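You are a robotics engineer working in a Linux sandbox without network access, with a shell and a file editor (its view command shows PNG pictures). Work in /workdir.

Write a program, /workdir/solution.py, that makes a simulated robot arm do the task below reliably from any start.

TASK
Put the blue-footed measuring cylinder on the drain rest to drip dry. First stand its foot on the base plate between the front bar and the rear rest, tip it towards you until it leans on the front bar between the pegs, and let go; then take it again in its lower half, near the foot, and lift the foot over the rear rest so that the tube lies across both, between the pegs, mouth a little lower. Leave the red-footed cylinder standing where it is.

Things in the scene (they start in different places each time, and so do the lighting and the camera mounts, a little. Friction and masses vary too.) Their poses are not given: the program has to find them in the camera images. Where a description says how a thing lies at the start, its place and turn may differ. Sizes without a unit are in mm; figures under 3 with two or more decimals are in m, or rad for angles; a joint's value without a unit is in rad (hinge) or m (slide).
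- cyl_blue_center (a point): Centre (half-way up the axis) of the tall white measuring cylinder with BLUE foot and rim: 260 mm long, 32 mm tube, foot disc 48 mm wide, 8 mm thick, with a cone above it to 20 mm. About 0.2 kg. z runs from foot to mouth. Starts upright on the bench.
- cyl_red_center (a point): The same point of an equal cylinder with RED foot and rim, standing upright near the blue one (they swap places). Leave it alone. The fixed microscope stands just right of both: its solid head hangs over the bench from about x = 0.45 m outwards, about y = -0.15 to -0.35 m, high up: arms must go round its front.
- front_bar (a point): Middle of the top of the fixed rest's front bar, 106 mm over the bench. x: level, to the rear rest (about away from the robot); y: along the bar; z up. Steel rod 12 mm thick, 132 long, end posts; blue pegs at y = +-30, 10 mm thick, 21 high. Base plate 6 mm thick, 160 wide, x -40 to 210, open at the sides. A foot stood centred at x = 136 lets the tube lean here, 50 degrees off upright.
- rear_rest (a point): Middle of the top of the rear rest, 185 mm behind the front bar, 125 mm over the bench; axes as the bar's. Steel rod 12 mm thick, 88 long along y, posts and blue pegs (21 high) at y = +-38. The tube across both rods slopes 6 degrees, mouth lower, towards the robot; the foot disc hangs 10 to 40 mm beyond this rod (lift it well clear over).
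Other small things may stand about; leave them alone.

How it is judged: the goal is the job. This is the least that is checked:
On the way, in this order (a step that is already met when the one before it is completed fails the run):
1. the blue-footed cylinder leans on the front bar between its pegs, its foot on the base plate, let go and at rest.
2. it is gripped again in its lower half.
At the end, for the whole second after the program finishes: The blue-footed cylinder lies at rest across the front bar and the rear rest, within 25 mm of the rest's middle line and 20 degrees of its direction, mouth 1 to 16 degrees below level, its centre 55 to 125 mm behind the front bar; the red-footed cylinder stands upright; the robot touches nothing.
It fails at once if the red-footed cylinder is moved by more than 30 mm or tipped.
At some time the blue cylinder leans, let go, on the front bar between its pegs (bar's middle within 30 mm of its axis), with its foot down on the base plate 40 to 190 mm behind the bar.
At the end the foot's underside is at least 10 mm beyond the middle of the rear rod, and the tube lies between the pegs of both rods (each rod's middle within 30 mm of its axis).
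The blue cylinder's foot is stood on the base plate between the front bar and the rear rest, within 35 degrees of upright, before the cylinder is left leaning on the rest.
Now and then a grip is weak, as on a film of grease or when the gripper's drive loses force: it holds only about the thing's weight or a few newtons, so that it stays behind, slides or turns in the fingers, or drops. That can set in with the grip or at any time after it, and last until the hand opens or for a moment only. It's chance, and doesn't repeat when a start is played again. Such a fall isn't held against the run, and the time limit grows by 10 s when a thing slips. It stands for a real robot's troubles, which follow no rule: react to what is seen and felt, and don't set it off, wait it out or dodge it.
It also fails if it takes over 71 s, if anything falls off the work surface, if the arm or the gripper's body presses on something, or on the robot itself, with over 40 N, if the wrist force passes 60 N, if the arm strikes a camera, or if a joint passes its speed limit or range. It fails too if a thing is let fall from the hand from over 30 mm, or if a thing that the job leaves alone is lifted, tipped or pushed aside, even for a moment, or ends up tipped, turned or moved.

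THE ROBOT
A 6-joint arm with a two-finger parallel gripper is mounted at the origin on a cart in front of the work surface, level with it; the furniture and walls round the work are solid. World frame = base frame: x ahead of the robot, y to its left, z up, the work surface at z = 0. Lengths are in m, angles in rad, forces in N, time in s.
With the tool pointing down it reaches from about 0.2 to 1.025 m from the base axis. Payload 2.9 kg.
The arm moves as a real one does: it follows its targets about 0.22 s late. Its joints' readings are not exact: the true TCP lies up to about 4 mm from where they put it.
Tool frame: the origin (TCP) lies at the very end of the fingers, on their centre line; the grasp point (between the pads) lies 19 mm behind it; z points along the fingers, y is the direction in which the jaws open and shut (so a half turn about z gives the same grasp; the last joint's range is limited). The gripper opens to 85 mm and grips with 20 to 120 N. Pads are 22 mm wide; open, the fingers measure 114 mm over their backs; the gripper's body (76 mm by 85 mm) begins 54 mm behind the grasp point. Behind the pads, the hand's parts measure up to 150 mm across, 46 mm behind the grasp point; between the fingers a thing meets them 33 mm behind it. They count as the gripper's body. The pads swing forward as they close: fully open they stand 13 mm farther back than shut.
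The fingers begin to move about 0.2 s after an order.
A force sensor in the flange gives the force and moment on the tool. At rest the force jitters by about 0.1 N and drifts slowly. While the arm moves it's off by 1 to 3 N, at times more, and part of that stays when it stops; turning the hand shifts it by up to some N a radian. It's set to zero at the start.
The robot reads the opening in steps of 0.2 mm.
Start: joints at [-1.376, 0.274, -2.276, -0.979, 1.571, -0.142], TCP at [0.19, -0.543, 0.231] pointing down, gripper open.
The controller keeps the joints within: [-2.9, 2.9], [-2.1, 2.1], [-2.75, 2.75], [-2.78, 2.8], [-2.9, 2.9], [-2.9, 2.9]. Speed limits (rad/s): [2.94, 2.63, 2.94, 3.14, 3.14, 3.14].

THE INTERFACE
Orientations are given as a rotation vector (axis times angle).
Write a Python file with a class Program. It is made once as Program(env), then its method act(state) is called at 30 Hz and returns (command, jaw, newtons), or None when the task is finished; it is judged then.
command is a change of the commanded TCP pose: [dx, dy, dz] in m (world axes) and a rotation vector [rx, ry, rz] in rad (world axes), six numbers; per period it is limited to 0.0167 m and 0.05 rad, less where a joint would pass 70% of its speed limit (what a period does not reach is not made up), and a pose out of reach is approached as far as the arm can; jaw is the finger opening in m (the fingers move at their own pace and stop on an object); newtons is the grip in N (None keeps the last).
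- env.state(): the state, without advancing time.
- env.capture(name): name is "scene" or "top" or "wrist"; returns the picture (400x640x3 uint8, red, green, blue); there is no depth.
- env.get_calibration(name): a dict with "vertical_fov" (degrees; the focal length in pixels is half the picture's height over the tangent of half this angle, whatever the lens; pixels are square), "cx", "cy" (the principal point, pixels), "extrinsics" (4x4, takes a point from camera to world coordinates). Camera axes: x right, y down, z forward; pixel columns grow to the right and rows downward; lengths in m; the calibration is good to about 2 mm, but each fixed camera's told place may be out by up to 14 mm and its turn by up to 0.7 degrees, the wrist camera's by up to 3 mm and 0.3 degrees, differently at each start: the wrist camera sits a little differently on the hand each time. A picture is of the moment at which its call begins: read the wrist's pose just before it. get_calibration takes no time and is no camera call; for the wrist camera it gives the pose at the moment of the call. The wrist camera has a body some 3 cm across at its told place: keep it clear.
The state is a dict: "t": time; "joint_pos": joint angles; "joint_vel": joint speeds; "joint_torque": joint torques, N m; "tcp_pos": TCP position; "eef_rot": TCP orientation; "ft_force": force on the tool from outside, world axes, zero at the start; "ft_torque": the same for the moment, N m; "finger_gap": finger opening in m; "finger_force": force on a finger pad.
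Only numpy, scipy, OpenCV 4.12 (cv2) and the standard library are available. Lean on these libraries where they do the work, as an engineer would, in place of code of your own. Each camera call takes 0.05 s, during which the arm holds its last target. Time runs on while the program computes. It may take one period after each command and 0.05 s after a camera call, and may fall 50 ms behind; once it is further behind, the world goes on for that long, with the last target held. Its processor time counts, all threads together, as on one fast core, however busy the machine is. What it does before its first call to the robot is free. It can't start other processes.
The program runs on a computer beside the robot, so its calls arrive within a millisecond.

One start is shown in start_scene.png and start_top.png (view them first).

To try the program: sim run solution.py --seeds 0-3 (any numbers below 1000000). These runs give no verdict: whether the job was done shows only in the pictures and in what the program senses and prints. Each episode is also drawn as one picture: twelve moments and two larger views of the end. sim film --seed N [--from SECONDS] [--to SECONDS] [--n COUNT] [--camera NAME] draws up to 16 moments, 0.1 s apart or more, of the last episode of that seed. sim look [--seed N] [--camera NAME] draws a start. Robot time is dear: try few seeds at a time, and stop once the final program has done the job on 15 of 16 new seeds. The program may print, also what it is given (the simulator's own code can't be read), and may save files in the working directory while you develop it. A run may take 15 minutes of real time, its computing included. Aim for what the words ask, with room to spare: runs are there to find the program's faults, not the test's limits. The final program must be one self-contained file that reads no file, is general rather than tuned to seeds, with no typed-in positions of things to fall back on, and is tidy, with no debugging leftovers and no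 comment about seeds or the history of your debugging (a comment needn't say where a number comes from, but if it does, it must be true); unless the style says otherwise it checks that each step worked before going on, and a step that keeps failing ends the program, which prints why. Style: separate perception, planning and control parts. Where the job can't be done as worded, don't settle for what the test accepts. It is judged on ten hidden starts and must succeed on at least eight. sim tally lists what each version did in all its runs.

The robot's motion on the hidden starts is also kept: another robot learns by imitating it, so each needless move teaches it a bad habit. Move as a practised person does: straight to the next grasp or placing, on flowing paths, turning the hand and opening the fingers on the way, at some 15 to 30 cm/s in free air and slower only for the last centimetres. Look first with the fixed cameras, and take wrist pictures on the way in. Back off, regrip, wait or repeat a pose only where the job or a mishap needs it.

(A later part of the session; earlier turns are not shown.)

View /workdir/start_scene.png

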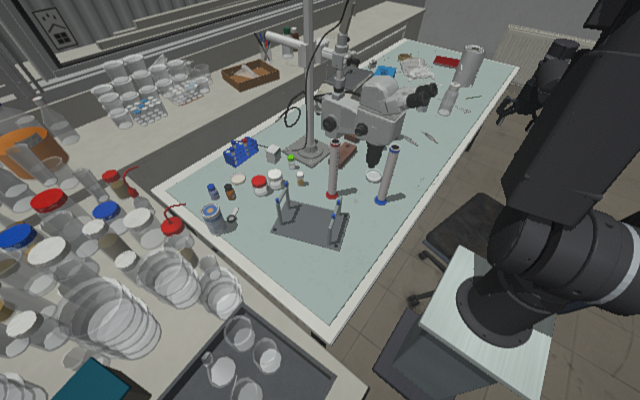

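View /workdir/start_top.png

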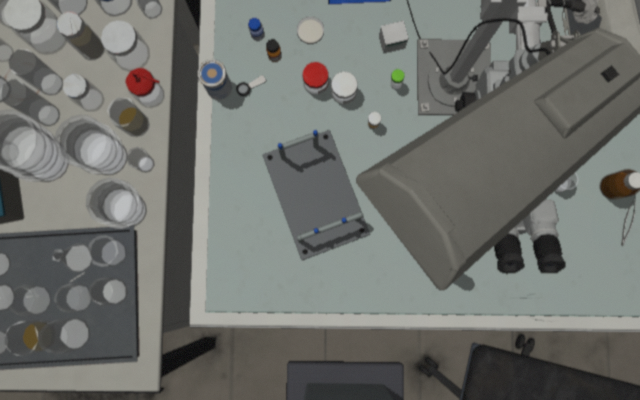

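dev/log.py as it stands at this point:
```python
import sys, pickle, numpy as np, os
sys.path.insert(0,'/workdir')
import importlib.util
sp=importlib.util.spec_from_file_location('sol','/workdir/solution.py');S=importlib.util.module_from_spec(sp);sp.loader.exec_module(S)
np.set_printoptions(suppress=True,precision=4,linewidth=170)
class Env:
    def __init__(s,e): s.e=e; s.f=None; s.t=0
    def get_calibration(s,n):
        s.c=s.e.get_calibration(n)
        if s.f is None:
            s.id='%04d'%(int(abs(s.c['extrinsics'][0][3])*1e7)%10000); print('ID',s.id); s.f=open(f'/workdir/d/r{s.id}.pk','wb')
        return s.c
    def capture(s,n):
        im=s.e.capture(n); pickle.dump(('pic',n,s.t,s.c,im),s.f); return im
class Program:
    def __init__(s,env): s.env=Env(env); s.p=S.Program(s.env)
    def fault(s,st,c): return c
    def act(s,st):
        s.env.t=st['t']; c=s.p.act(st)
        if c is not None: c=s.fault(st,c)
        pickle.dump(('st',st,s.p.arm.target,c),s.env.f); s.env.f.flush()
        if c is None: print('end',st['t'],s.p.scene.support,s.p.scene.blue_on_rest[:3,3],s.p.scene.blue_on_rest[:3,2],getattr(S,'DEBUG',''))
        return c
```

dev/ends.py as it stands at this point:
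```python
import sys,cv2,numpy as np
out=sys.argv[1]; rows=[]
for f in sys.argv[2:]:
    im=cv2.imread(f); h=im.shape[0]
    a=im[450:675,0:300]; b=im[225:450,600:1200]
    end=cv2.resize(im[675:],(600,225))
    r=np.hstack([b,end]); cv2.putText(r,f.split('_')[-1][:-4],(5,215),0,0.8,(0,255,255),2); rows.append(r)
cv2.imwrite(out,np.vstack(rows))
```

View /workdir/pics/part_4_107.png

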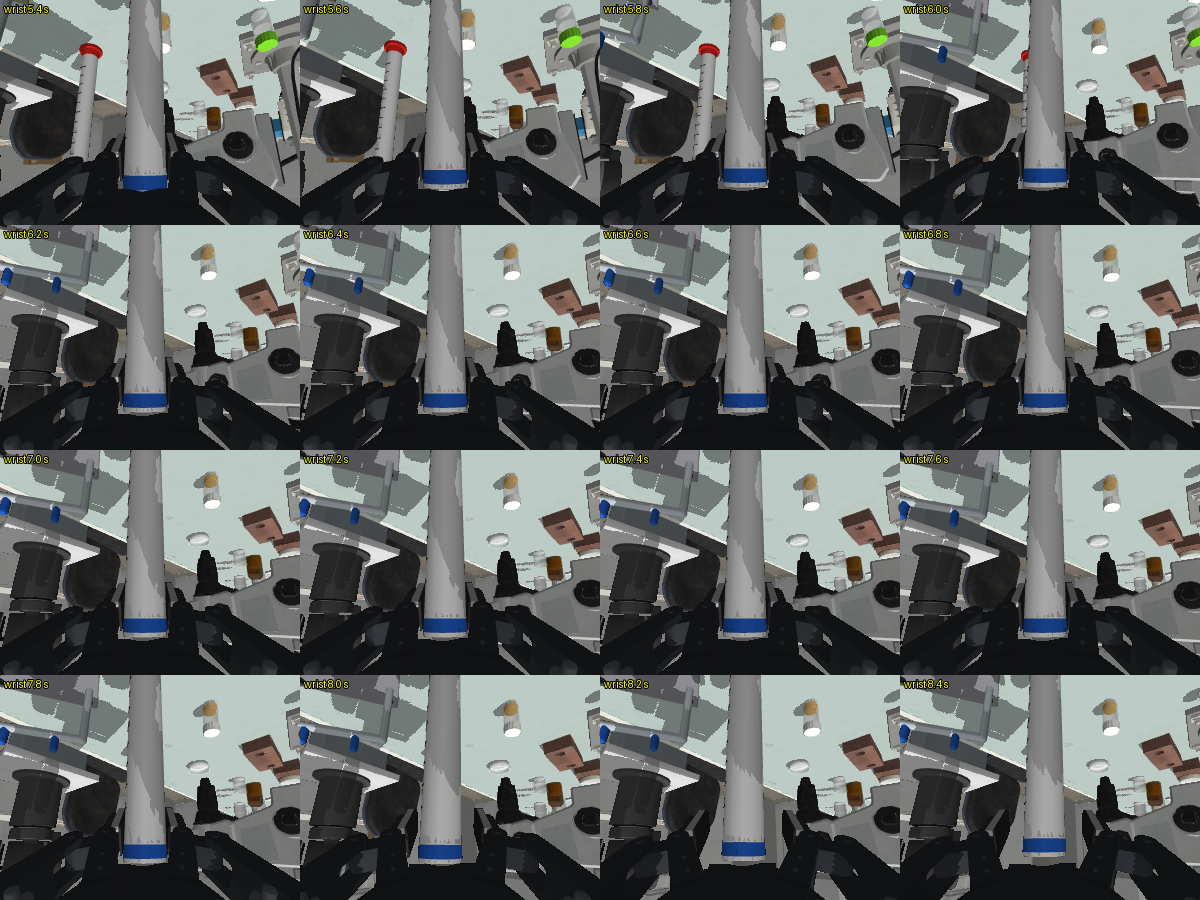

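```bash
cd /workdir && sim run dev/log.py --seeds 107; sim run dev/log.py --seeds 102; cat dev/u.py
```

View /workdir/pics/e1.png

```text
seed 107: ran (16.56 s, 0.07 s of it while the program computed)
  peaks (forces smoothed over 0.04 s; joint_speed as a share of its limit): {'wrist_N': 26.11, 'joint_speed': 0.46}
  printed:
    ID 5131
    end 15.1083 across [ 0.2167 -0.0002  0.1445] [-0.9947 -0.0065 -0.1025] 
seed 107 drawn, picture: /workdir/pics/film_49_107.png
1 run
seed 102: ran (16.88 s, 0.07 s of it while the program computed)
  peaks (forces smoothed over 0.04 s; joint_speed as a share of its limit): {'wrist_N': 26.71, 'joint_speed': 0.46}
  printed:
    ID 2972
    end 15.4333 across [0.2172 0.0009 0.1447] [-0.9947 -0.0006 -0.1032] 
seed 102 drawn, picture: /workdir/pics/film_50_102.png
1 run
import pickle,cv2,numpy as np
from scipy.spatial.transform import Rotation as R
np.set_printoptions(suppress=True,precision=4,linewidth=160)
def sv(n,im): cv2.imwrite(n,im[...,::-1])
def grid(L,c):
    L=list(L)
    while len(L)%c: L.append(L[0]*0)
    return np.vstack([np.hstack(L[i:i+c]) for i in range(0,len(L),c)])
def ray(c,u,v):
    f=200/np.tan(np.radians(c['vertical_fov']/2));E=c['extrinsics']
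    d=E[:3,:3]@[(u-c['cx'])/f,(v-c['cy'])/f,1];return E[:3,3],d/np.linalg.norm(d)
def bp(c,u,v,z):
    o,d=ray(c,u,v);return o+d*(z-o[2])/d[2]
def tri(*obs):
    A=0;b=0
    for c,u,v in obs:
        o,d=ray(c,u,v);M=np.eye(3)-np.outer(d,d);A=A+M;b=b+M@o
    return np.linalg.solve(A,b)
def pj(c,P):
    f=200/np.tan(np.radians(c['vertical_fov']/2));E=c['extrinsics']
    q=(np.asarray(P)-E[:3,3])@E[:3,:3];return q[...,:2]/q[...,2:]*f+[c['cx'],c['cy']]
def load(i):
    f=open(f'd/r{i}.pk','rb');st=[];pics=[]
    while True:
        try:r=pickle.load(f)
        except Exception:break
        (st if r[0]=='st' else pics).append(r[1:])
    return st,pics
def sheet(i,t0=0,t1=99,c=6,k=.5,cam='wrist'):
    L=[]
    for n,t,_,im in load(i)[1]:
        if t0<=t<=t1 and cam in(n,None):
            im=cv2.resize(im,None,fx=k,fy=k,interpolation=cv2.INTER_AREA);cv2.putText(im,'%.1f'%t,(3,15),0,.5,(255,255,0),2);L.append(im)
    sv('d/a.png',grid(L,c))
def trace(i,t0=0,t1=99,n=1):
    for s,T,c in load(i)[0][::n]:
        if t0<=s['t']<=t1: print('%.2f'%s['t'],(s['tcp_pos']*1e3).round(1),((T[:3,3]-s['tcp_pos'])*1e3).round(1),'F',s['ft_force'].round(1),'M',s['ft_torque'].round(2),'%.1f %.1f'%(s['finger_gap']*1e3,s['finger_force']))
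```

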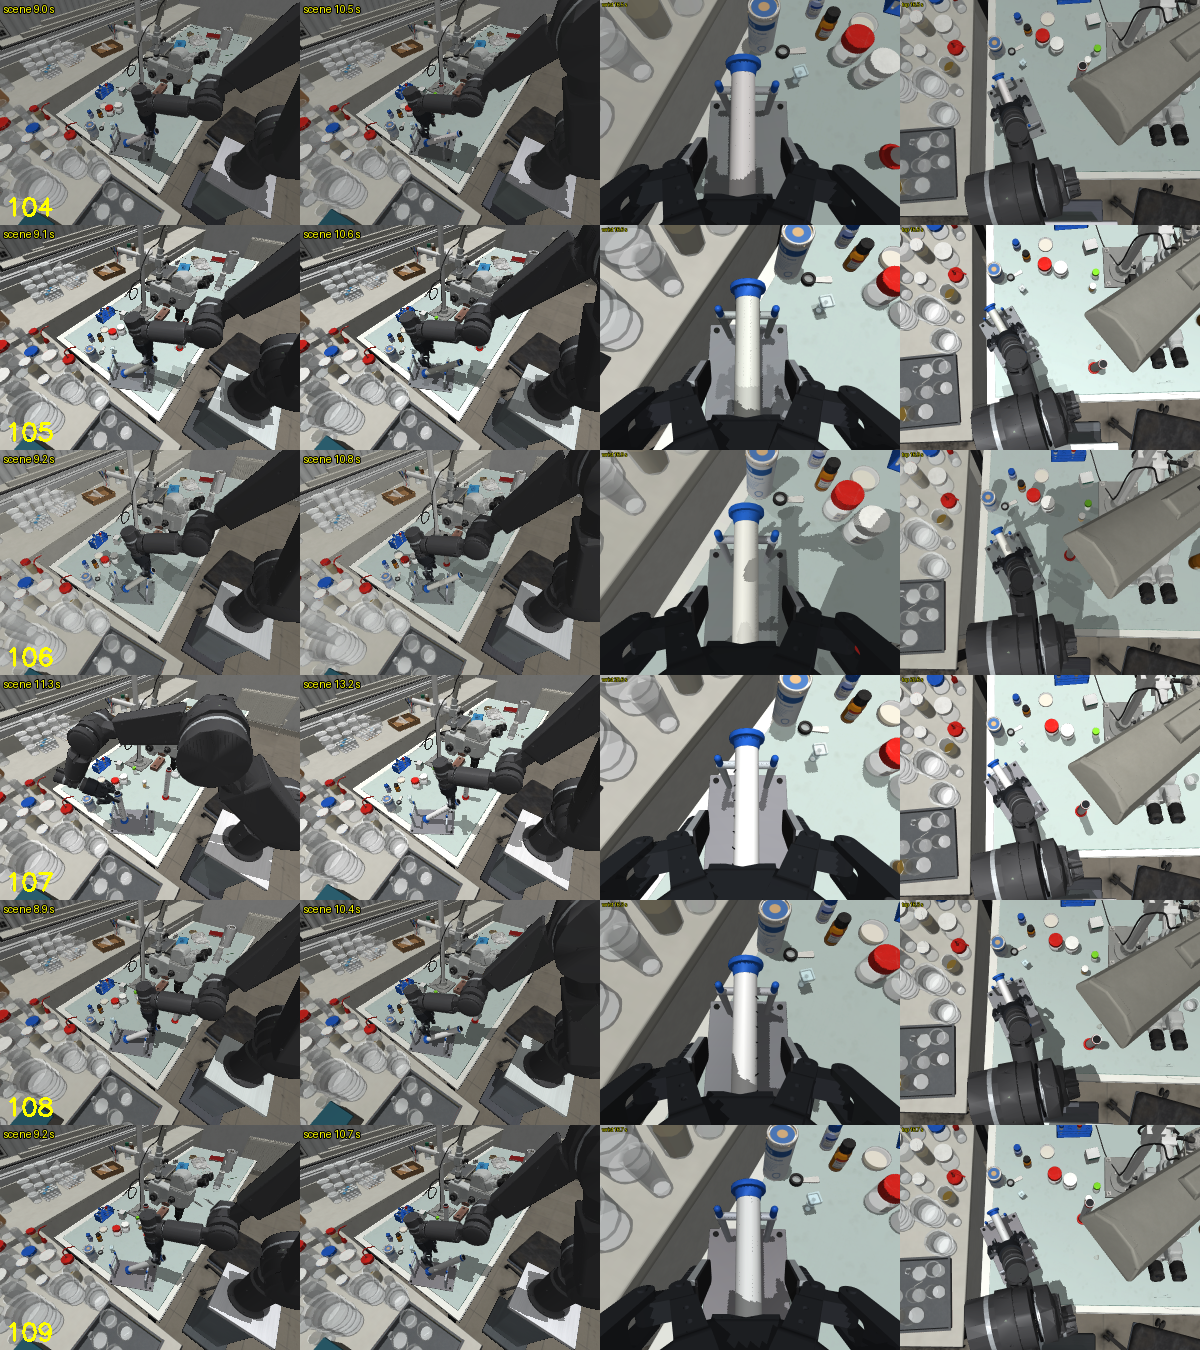

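```bash
cd /workdir && sim run solution.py --seeds 110-115 | tee d/last.txt; python3 dev/ends.py pics/e2.png $(grep -o '/workdir/pics/film[^ ]*png' d/last.txt)
```

View /workdir/pics/e2.png

```text
seed 110: ran (16.41 s, 0.11 s of it while the program computed)
  peaks (forces smoothed over 0.04 s; joint_speed as a share of its limit): {'wrist_N': 29.73, 'joint_speed': 0.46}
seed 111: ran (1.4 s)
  peaks (forces smoothed over 0.04 s; joint_speed as a share of its limit): {'wrist_N': 0.02, 'joint_speed': 0.0}
  printed:
    Giving up: no clear path to the cylinder's mouth.
seed 112: ran (16.57 s, 0.05 s of it while the program computed)
  peaks (forces smoothed over 0.04 s; joint_speed as a share of its limit): {'wrist_N': 38.83, 'joint_speed': 0.46}
seed 113: ran (16.28 s)
  peaks (forces smoothed over 0.04 s; joint_speed as a share of its limit): {'wrist_N': 18.37, 'joint_speed': 0.46}
seed 114: ran (19.43 s)
  peaks (forces smoothed over 0.04 s; joint_speed as a share of its limit): {'wrist_N': 16.45, 'joint_speed': 0.46}
seed 115: ran (17.47 s)
  peaks (forces smoothed over 0.04 s; joint_speed as a share of its limit): {'wrist_N': 16.0, 'joint_speed': 0.46}
seed 110 drawn, picture: /workdir/pics/film_56_110.png
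seed 112 drawn, picture: /workdir/pics/film_56_112.png
seed 113 drawn, picture: /workdir/pics/film_56_113.png
seed 114 drawn, picture: /workdir/pics/film_56_114.png
seed 115 drawn, picture: /workdir/pics/film_56_115.png
6 run
```

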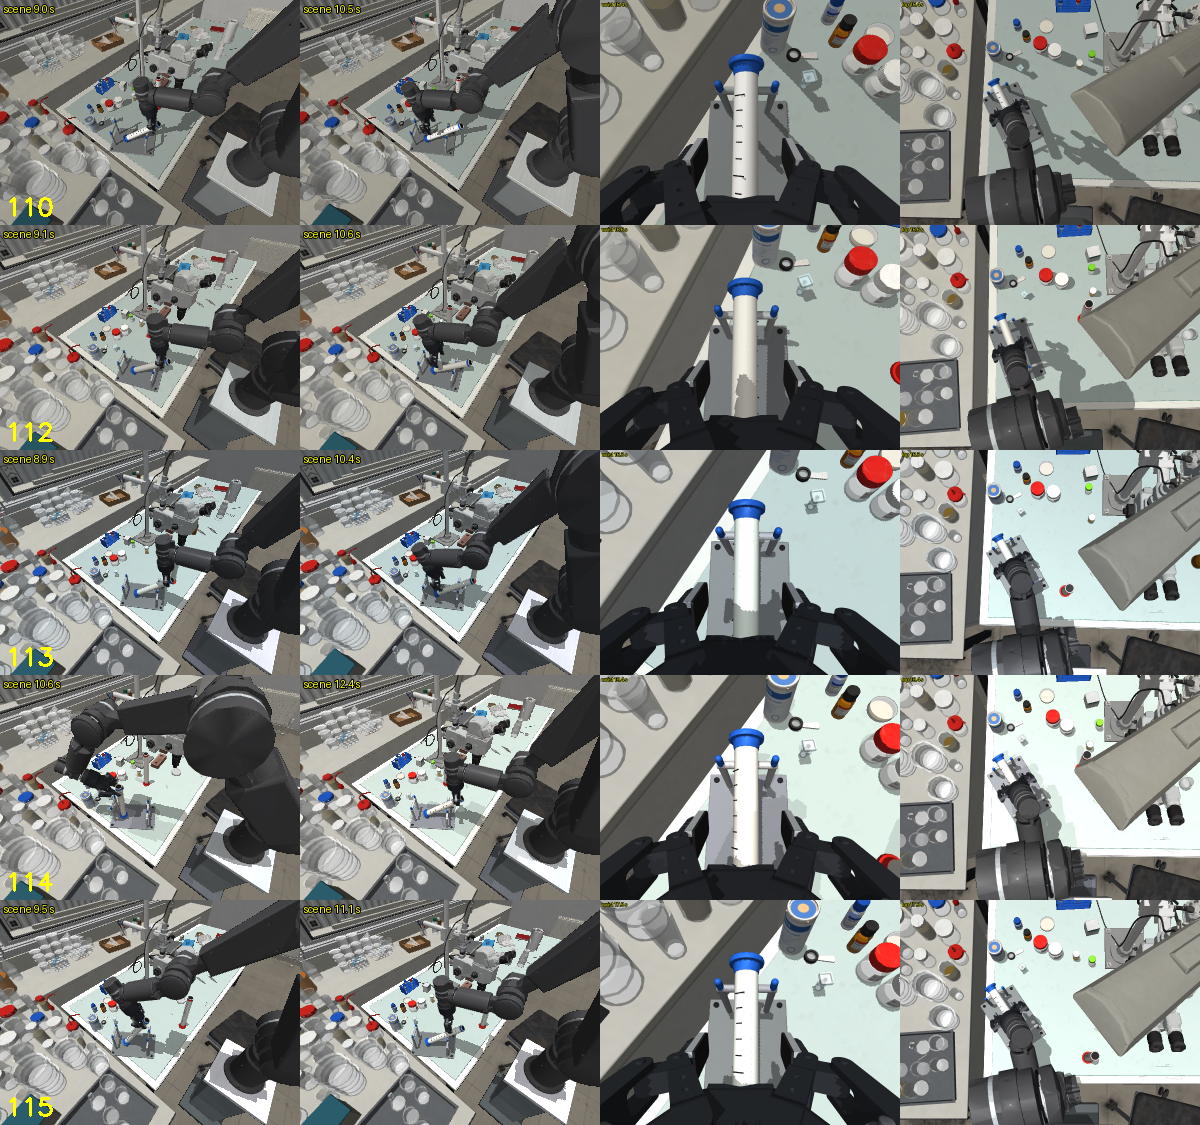

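```bash
cd /workdir && sim run dev/log.py --seeds 111; sim look --seed 111 --camera scene; sim film --seed 114 --from 0.5 --to 11 --n 16 --camera scene; cat dev/replay.py dev/rand.py
```

```text
seed 111: ran (1.4 s)
  peaks (forces smoothed over 0.04 s; joint_speed as a share of its limit): {'wrist_N': 0.02, 'joint_speed': 0.0}
  printed:
    ID 2309
    Giving up: no clear path to the cylinder's mouth.
    end 0.0 standing [-0.1133 -0.3158  0.    ] [ 0.     -0.0001  1.    ] 
1 run
picture: /workdir/pics/look_17.png
picture: /workdir/pics/part_5_114.png
from dev.off import *
class REnv:
    def __init__(s,p): s.p=list(p)
    def get_calibration(s,n): assert s.p[0][0]==n; return s.p[0][2]
    def capture(s,n): return s.p.pop(0)[3]
def replay(i,T=99):
    st,p=load(i);e=REnv(p);P=S.Program(e)
    for s,_,_ in st:
        if s['t']>T or P.act(s) is None: break
    return P,e
from dev.off import *
g=pickle.load(open('d/g0.pk','rb'));e=Env(g);sc=S.Scene([S.View(e,'scene'),S.View(e,'top')]);P=S.Planner(sc);arm=S.Arm(g['st'])
rng=np.random.default_rng(0);grip=S.grip_pose(*S.MOUTH_GRIP);n=0
def redgap(path,gr):
    pts=[S.spheres_at(path,S.HAND)]+([S.spheres_at(path@np.linalg.inv(gr),S.CYLINDER)] if gr is not None else [])
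    r=sc.red[:3,3];return min((S.capsule_distance(c,r,r+.25*S.UP,.017)-q).min() for c,q in pts)
while n<150:
    r=rng.uniform(.455,.56);a=rng.uniform(.15,.5);sc.state[:3]=r*np.cos(a),r*np.sin(a),a+rng.uniform(-.2,.25)
    A=np.array([rng.uniform(.39,.58),rng.uniform(-.14,.05)]);B=np.array([rng.uniform(.55,.73),rng.uniform(-.14,.09)])
    if np.linalg.norm(A-B)<.095 or max(S.plate_margin(S.transform(np.linalg.inv(sc.rest),np.r_[x,0])) for x in(A,B))>-.045: continue
    if rng.random()<.5:A,B=B,A
    n+=1;sc.state[4:6]=A;sc.expect_blue(S.frame([*B,0]),.01,.01,'standing')
    try:
        t=time.time();p=P.reach_mouth(arm.tool);t=time.time()-t;c=P.carry(p[-1],grip);tp=P.tip(c[-1],grip)
        sc.expect_blue(tp[-1]@np.linalg.inv(grip),.01,.01);rf=P.reach_foot(tp[-1]);g2=np.linalg.inv(sc.blue)@rf[-1];lo=P.lift_over(rf[-1],g2)
        cs=np.array([P.costs([x],gg)[0] for x,gg in((p,None),(c,grip),(tp,None),(rf,None),(lo,None))]);rg=np.array([redgap(p,None),redgap(c,grip),redgap(tp,None)])
        if rg.min()<.03 or cs.max()>2 or cs[1:].max()>1 or t>.5: print(sc.state[:3].round(2),'red',A.round(2),'blue',B.round(2),'yaw',S.tool_row(p[-1])[3].round(2),cs.round(2),rg.round(3),round(t,2))
    except S.Failure as f: print(sc.state[:3],A,B,f)
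```

View /workdir/pics/look_17.png

View /workdir/pics/part_5_114.png

```bash
cd /workdir && cat dev/off.py; cat > dev/q111.py <<'E'
from dev.replay import *
st,p=load('2309');e=REnv(p);V=[S.View(e,'scene'),S.View(e,'top')];sc=S.Scene(V);P=S.Planner(sc);arm=S.Arm(st[0][0])
print(sc.state[:11]); sv('d/a.png',np.vstack([p[0][3],p[1][3]]))
grip=S.grip_pose(*S.MOUTH_GRIP)
for yaw in np.radians(np.arange(-20,141,16)):
    stance=S.frame(sc.blue[:3,3],yaw);rows=P._reach_controls(arm.tool,stance@grip);path=S.tool_spline(rows,20)
    j,_,ex=S.solve_joints(path)
    print(round(np.degrees(yaw)),P.costs([path],blue=sc.blue),P._carry_options(stance,grip)[1].min(),ex.max().round(2),ex.argmax(),j[-1].round(2))
E
python3 -m dev.q111
```

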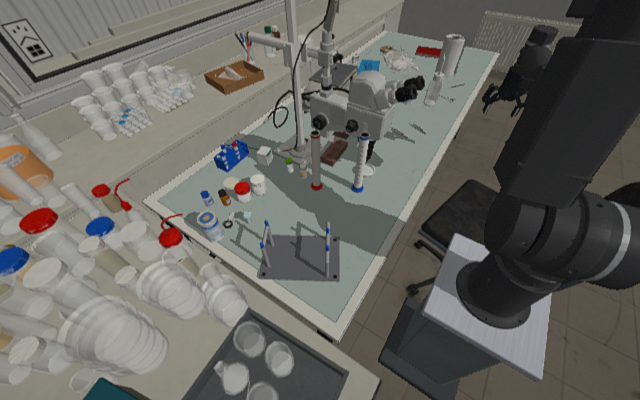

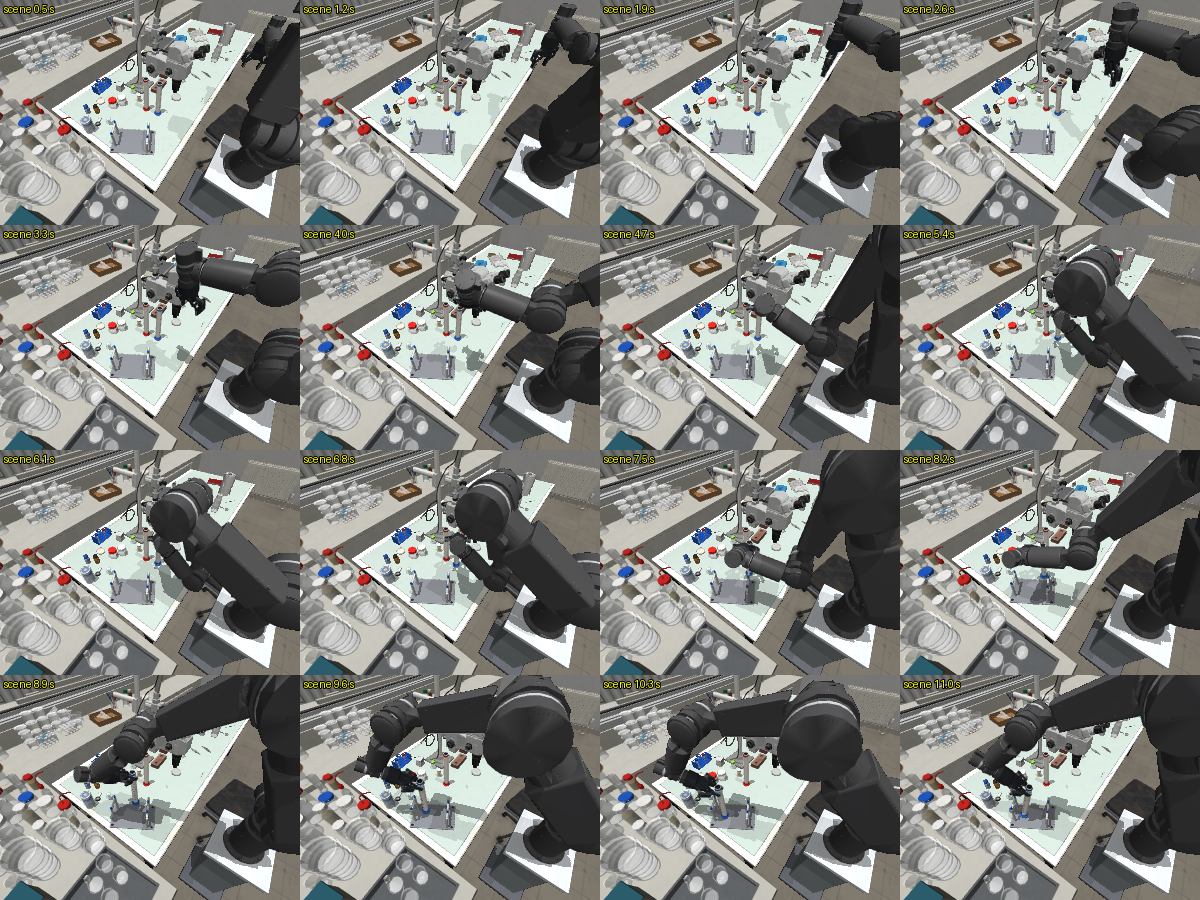

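```text
from dev.u import *
import time, solution as S
class Env:
    def __init__(s,g): s.g=g
    def get_calibration(s,n): return s.g[n][0]
    def capture(s,n): return s.g[n][1]
if __name__=='__main__':
  L,P=pickle.load(open('d/survey.pk','rb'))
  arm=S.Arm(L[300]);print(S.solve_joints(arm.tool[None])[0],L[300]['joint_pos'])
  for k in range(8):
    g=pickle.load(open(f'd/g{k}.pk','rb'));e=Env(g);t=time.time()
    sc=S.Scene([S.View(e,'scene'),S.View(e,'top')]);t1=time.time()
    arm=S.Arm(g['st']);pl=S.Planner(sc);p=pl.reach_mouth(arm.tool);t2=time.time()
    grip=S.grip_pose(*S.MOUTH_GRIP);c=pl.carry(p[-1],grip);t3=time.time();tp=pl.tip(c[-1],grip)
    b=sc.state[:9].copy()
    sc.expect_blue(tp[-1]@np.linalg.inv(grip),.01);rf=pl.reach_foot(tp[-1]);g2=np.linalg.inv(sc.blue)@rf[-1];lo=pl.lift_over(rf[-1],g2)
    print(np.abs(S.solve_joints(lo)[0]).max(0))
    print(b,S.tool_row(p[-1])[3].round(2),np.diff([t,t1,t2,t3]).round(2),g2[:3,3])
    print('   ',[(round(pl.costs([x],gg)[0],2),round(S.solve_joints(x)[2].max(),2),round(S.Arm._timetable(x,.25,.9,.06)[0][-1],1)) for x,gg in((p,None),(c,grip),(tp,None),(rf,None),(lo,None))])
  e=Env(P[0]);sc=S.Scene([S.View(e,'scene'),S.View(e,'top')]);print(sc.state[:11])
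  for p in P:
    t=time.time();v=S.View(Env(p),'wrist');n=sc.update([v],.025,('pegs','red','blue'));t=time.time()-t
    print(round(t,3),sc.state[:11],sc.state[-6:])
    for col,pose in(('blue',sc.blue),('red',sc.red)):
      eye=(v.pose[:3,3]-pose[:3,3])@pose[:3,:3]
      for m in (S.FOOT,S.RIM):
        ce,a=m.seen_from(eye);px,d=sc._project(v,S.transform(pose,ce),sc.state);b=v.blobs[col]
        if len(b):
          j=np.hypot(*(b[:,:2]-px).T).argmin();print('     ',col,m is S.FOOT,(b[j,:2]-px).round(1),round(b[j,2]/(a*(v.focal/d)**2*np.hypot(1,np.linalg.norm(px-v.centre)/v.focal)),2),end='')
    print()
[ 0.465   0.1653  0.5418 -0.0003  0.6437 -0.0479  0.5308 -0.1638 -0.0002  0.0001  0.0001]
-20 [34.6627] 14.029360280484399 -0.27 4 [-0.42  0.62 -1.37  0.59  1.51 -0.04]
-4 [34.6627] 14.028022546153712 -0.27 4 [-0.36  0.61 -1.4   0.56  1.33 -0.15]
12 [27.3911] 6.766008974712416 -0.27 4 [-0.29  0.57 -1.48  0.47  1.15 -0.28]
28 [27.3554] 6.7553268913971545 -0.27 4 [-0.23  0.51 -1.62  0.31  0.98 -0.44]
44 [26.6464] 6.113895909749321 -0.27 4 [-0.18  0.44 -1.81  0.06  0.81 -0.64]
60 [25.3825] 4.867359375945794 -0.27 4 [-0.15  0.39 -2.06 -0.35  0.66 -0.93]
76 [25.3874] 4.921972467240391 -0.27 4 [-0.13  0.47 -2.33 -1.04  0.57 -1.35]
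92 [23.9611] 4.566397147592624 -0.24 17 [-0.13  0.79 -2.46 -1.93  0.58 -1.87]
108 [25.4442] 5.041414517350315 -0.1 14 [-0.16  1.07 -2.43 -2.55  0.72 -2.34]
124 [26.0667] 25.669824625550113 0.15 18 [-0.23  1.2  -2.39 -2.89  0.95 -2.68]
140 [61.0696] 39.68934461581582 0.39 15 [-0.33  1.27 -2.4  -3.07  1.26 -2.94]
```

```bash
cd /workdir && cat > dev/pos.py <<'E'
from dev.replay import *
import glob
seen=set()
for f in sorted(glob.glob('d/r*.pk')):
    i=f[3:7]
    try:
        st,p=load(i);e=REnv(p);sc=S.Scene([S.View(e,'scene'),S.View(e,'top')]);print(i,sc.state[:3].round(3),'red',sc.state[4:6].round(3),'blue',sc.state[6:8].round(3),len(p))
    except Exception as x: print(i,x)
for f in sorted(glob.glob('d/g*.pk')):
    g=pickle.load(open(f,'rb'));e=Env(g);sc=S.Scene([S.View(e,'scene'),S.View(e,'top')]);print(f,sc.state[:3].round(3),'red',sc.state[4:6].round(3),'blue',sc.state[6:8].round(3))
st,p=load('2309')
a=cv2.resize(p[0][3][40:220,270:450],None,fx=4,fy=4,interpolation=cv2.INTER_CUBIC);b=cv2.resize(p[1][3][100:340,380:620],None,fx=3,fy=3,interpolation=cv2.INTER_CUBIC)
sv('d/a.png',np.hstack([a,b]));print(p[0][2]['extrinsics'],p[1][2]['extrinsics'])
E
python3 -m dev.pos
```

View /workdir/d/a.png

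```text
0405 [0.499 0.194 0.612] red [ 0.671 -0.043] blue [ 0.581 -0.065] 51
2309 [0.465 0.165 0.542] red [ 0.644 -0.048] blue [ 0.531 -0.164] 2
2972 [0.471 0.2   0.443] red [ 0.442 -0.056] blue [0.699 0.013] 31
2989 [0.5   0.194 0.373] red [ 0.464 -0.026] blue [ 0.585 -0.003] 29
3473 [0.492 0.183 0.467] red [ 0.677 -0.066] blue [ 0.576 -0.043] 34
3611 [0.505 0.216 0.426] red [ 0.426 -0.004] blue [0.697 0.104] 38
3701 [0.485 0.225 0.631] red [ 0.495 -0.011] blue [ 0.585 -0.103] 33
3806 [0.505 0.183 0.58 ] red [ 0.672 -0.066] blue [ 0.533 -0.062] 43
4584 [0.505 0.209 0.434] red [ 0.642 -0.009] blue [ 0.436 -0.112] 58
4669 [0.519 0.135 0.389] red [ 0.433 -0.041] blue [ 0.547 -0.099] 42
4692 [0.484 0.215 0.584] red [ 0.683 -0.024] blue [0.522 0.053] 41
4982 [0.489 0.211 0.358] red [ 0.678 -0.011] blue [0.47  0.058] 46
5095 [0.473 0.188 0.374] red [0.469 0.019] blue [ 0.62  -0.089] 60
5131 [0.497 0.183 0.57 ] red [ 0.503 -0.035] blue [0.7   0.067] 29
5607 [0.472 0.221 0.398] red [ 0.492 -0.014] blue [0.596 0.027] 30
5831 [0.456 0.188 0.362] red [ 0.646 -0.064] blue [ 0.455 -0.02 ] 49
6656 [0.466 0.172 0.528] red [ 0.441 -0.074] blue [ 0.716 -0.108] 32
6668 [0.486 0.217 0.42 ] red [ 0.416 -0.05 ] blue [ 0.591 -0.113] 32
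7380 [0.462 0.088 0.346] red [ 0.528 -0.073] blue [ 0.632 -0.127] 31
d/g0.pk [0.473 0.188 0.374] red [0.469 0.019] blue [ 0.62  -0.089]
d/g1.pk [0.466 0.172 0.528] red [ 0.441 -0.074] blue [ 0.716 -0.108]
d/g2.pk [0.485 0.225 0.631] red [ 0.495 -0.011] blue [ 0.585 -0.103]
d/g3.pk [0.462 0.088 0.346] red [ 0.528 -0.073] blue [ 0.632 -0.127]
d/g4.pk [0.5   0.194 0.373] red [ 0.464 -0.026] blue [ 0.585 -0.003]
d/g5.pk [0.505 0.209 0.434] red [ 0.642 -0.009] blue [ 0.436 -0.112]
d/g6.pk [0.492 0.183 0.467] red [ 0.677 -0.066] blue [ 0.576 -0.043]
d/g7.pk [0.486 0.217 0.42 ] red [ 0.416 -0.05 ] blue [ 0.591 -0.113]
[[-0.8316 -0.4103  0.3742  0.2352]
 [-0.5551  0.6349 -0.5374  0.5348]
 [-0.0171 -0.6546 -0.7558  0.7982]
 [ 0.      0.      0.      1.    ]] [[-0.0312 -0.9901  0.1367  0.399 ]
 [-0.9994  0.0329  0.0105  0.0716]
 [-0.0149 -0.1363 -0.9906  1.4465]
 [ 0.      0.      0.      1.    ]]
```

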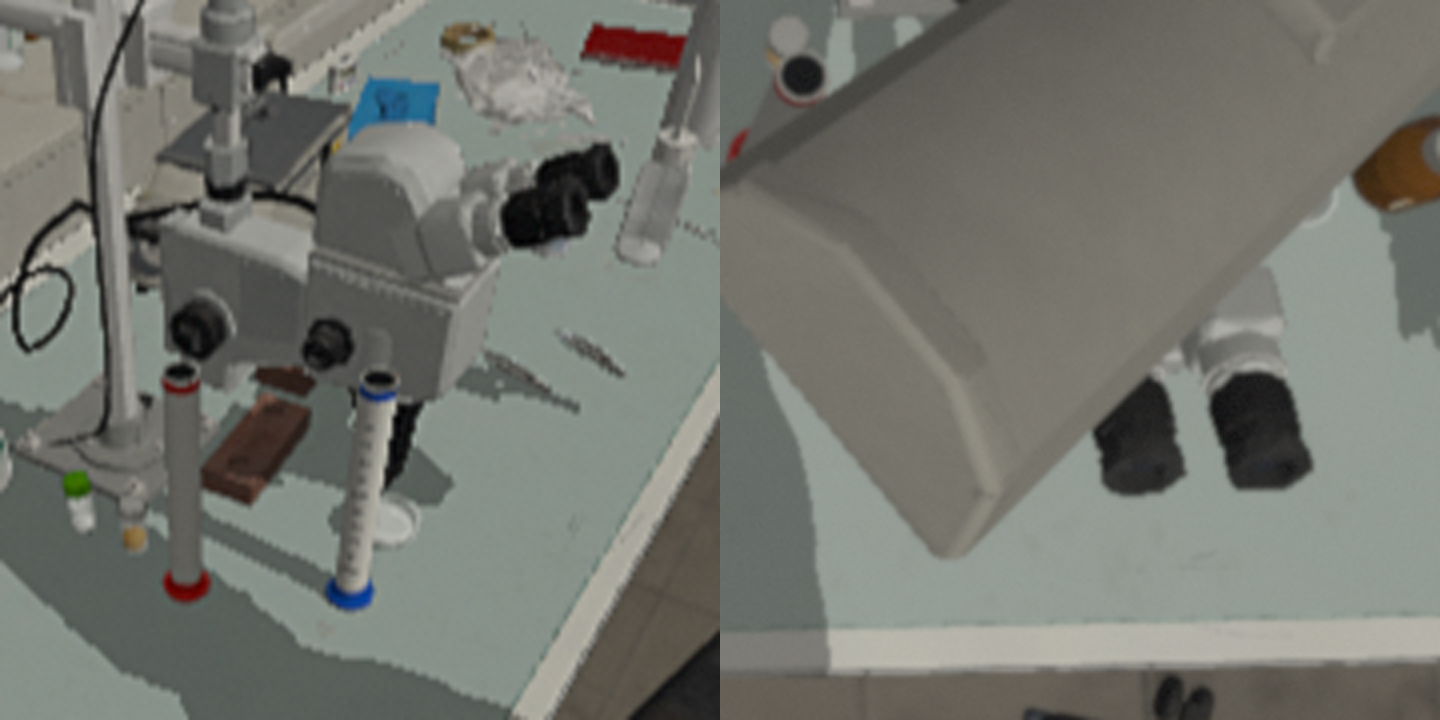

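```bash
cd /workdir && python3 - <<'E'
from dev.u import *
L=[]
for i in ('2972','7380','6668','4584'):
    p=load(i)[1]
    for k,(n,t,c,im) in enumerate(p):
        if n=='wrist' and 2<t<6.3 and k%2==0:
            im=cv2.resize(im,None,fx=.45,fy=.45,interpolation=cv2.INTER_AREA);cv2.putText(im,f'{i} {k} {t:.1f}',(3,15),0,.5,(255,255,0),2);L.append(im)
sv('d/a.png',grid(L,5))
E
```

View /workdir/d/a.png

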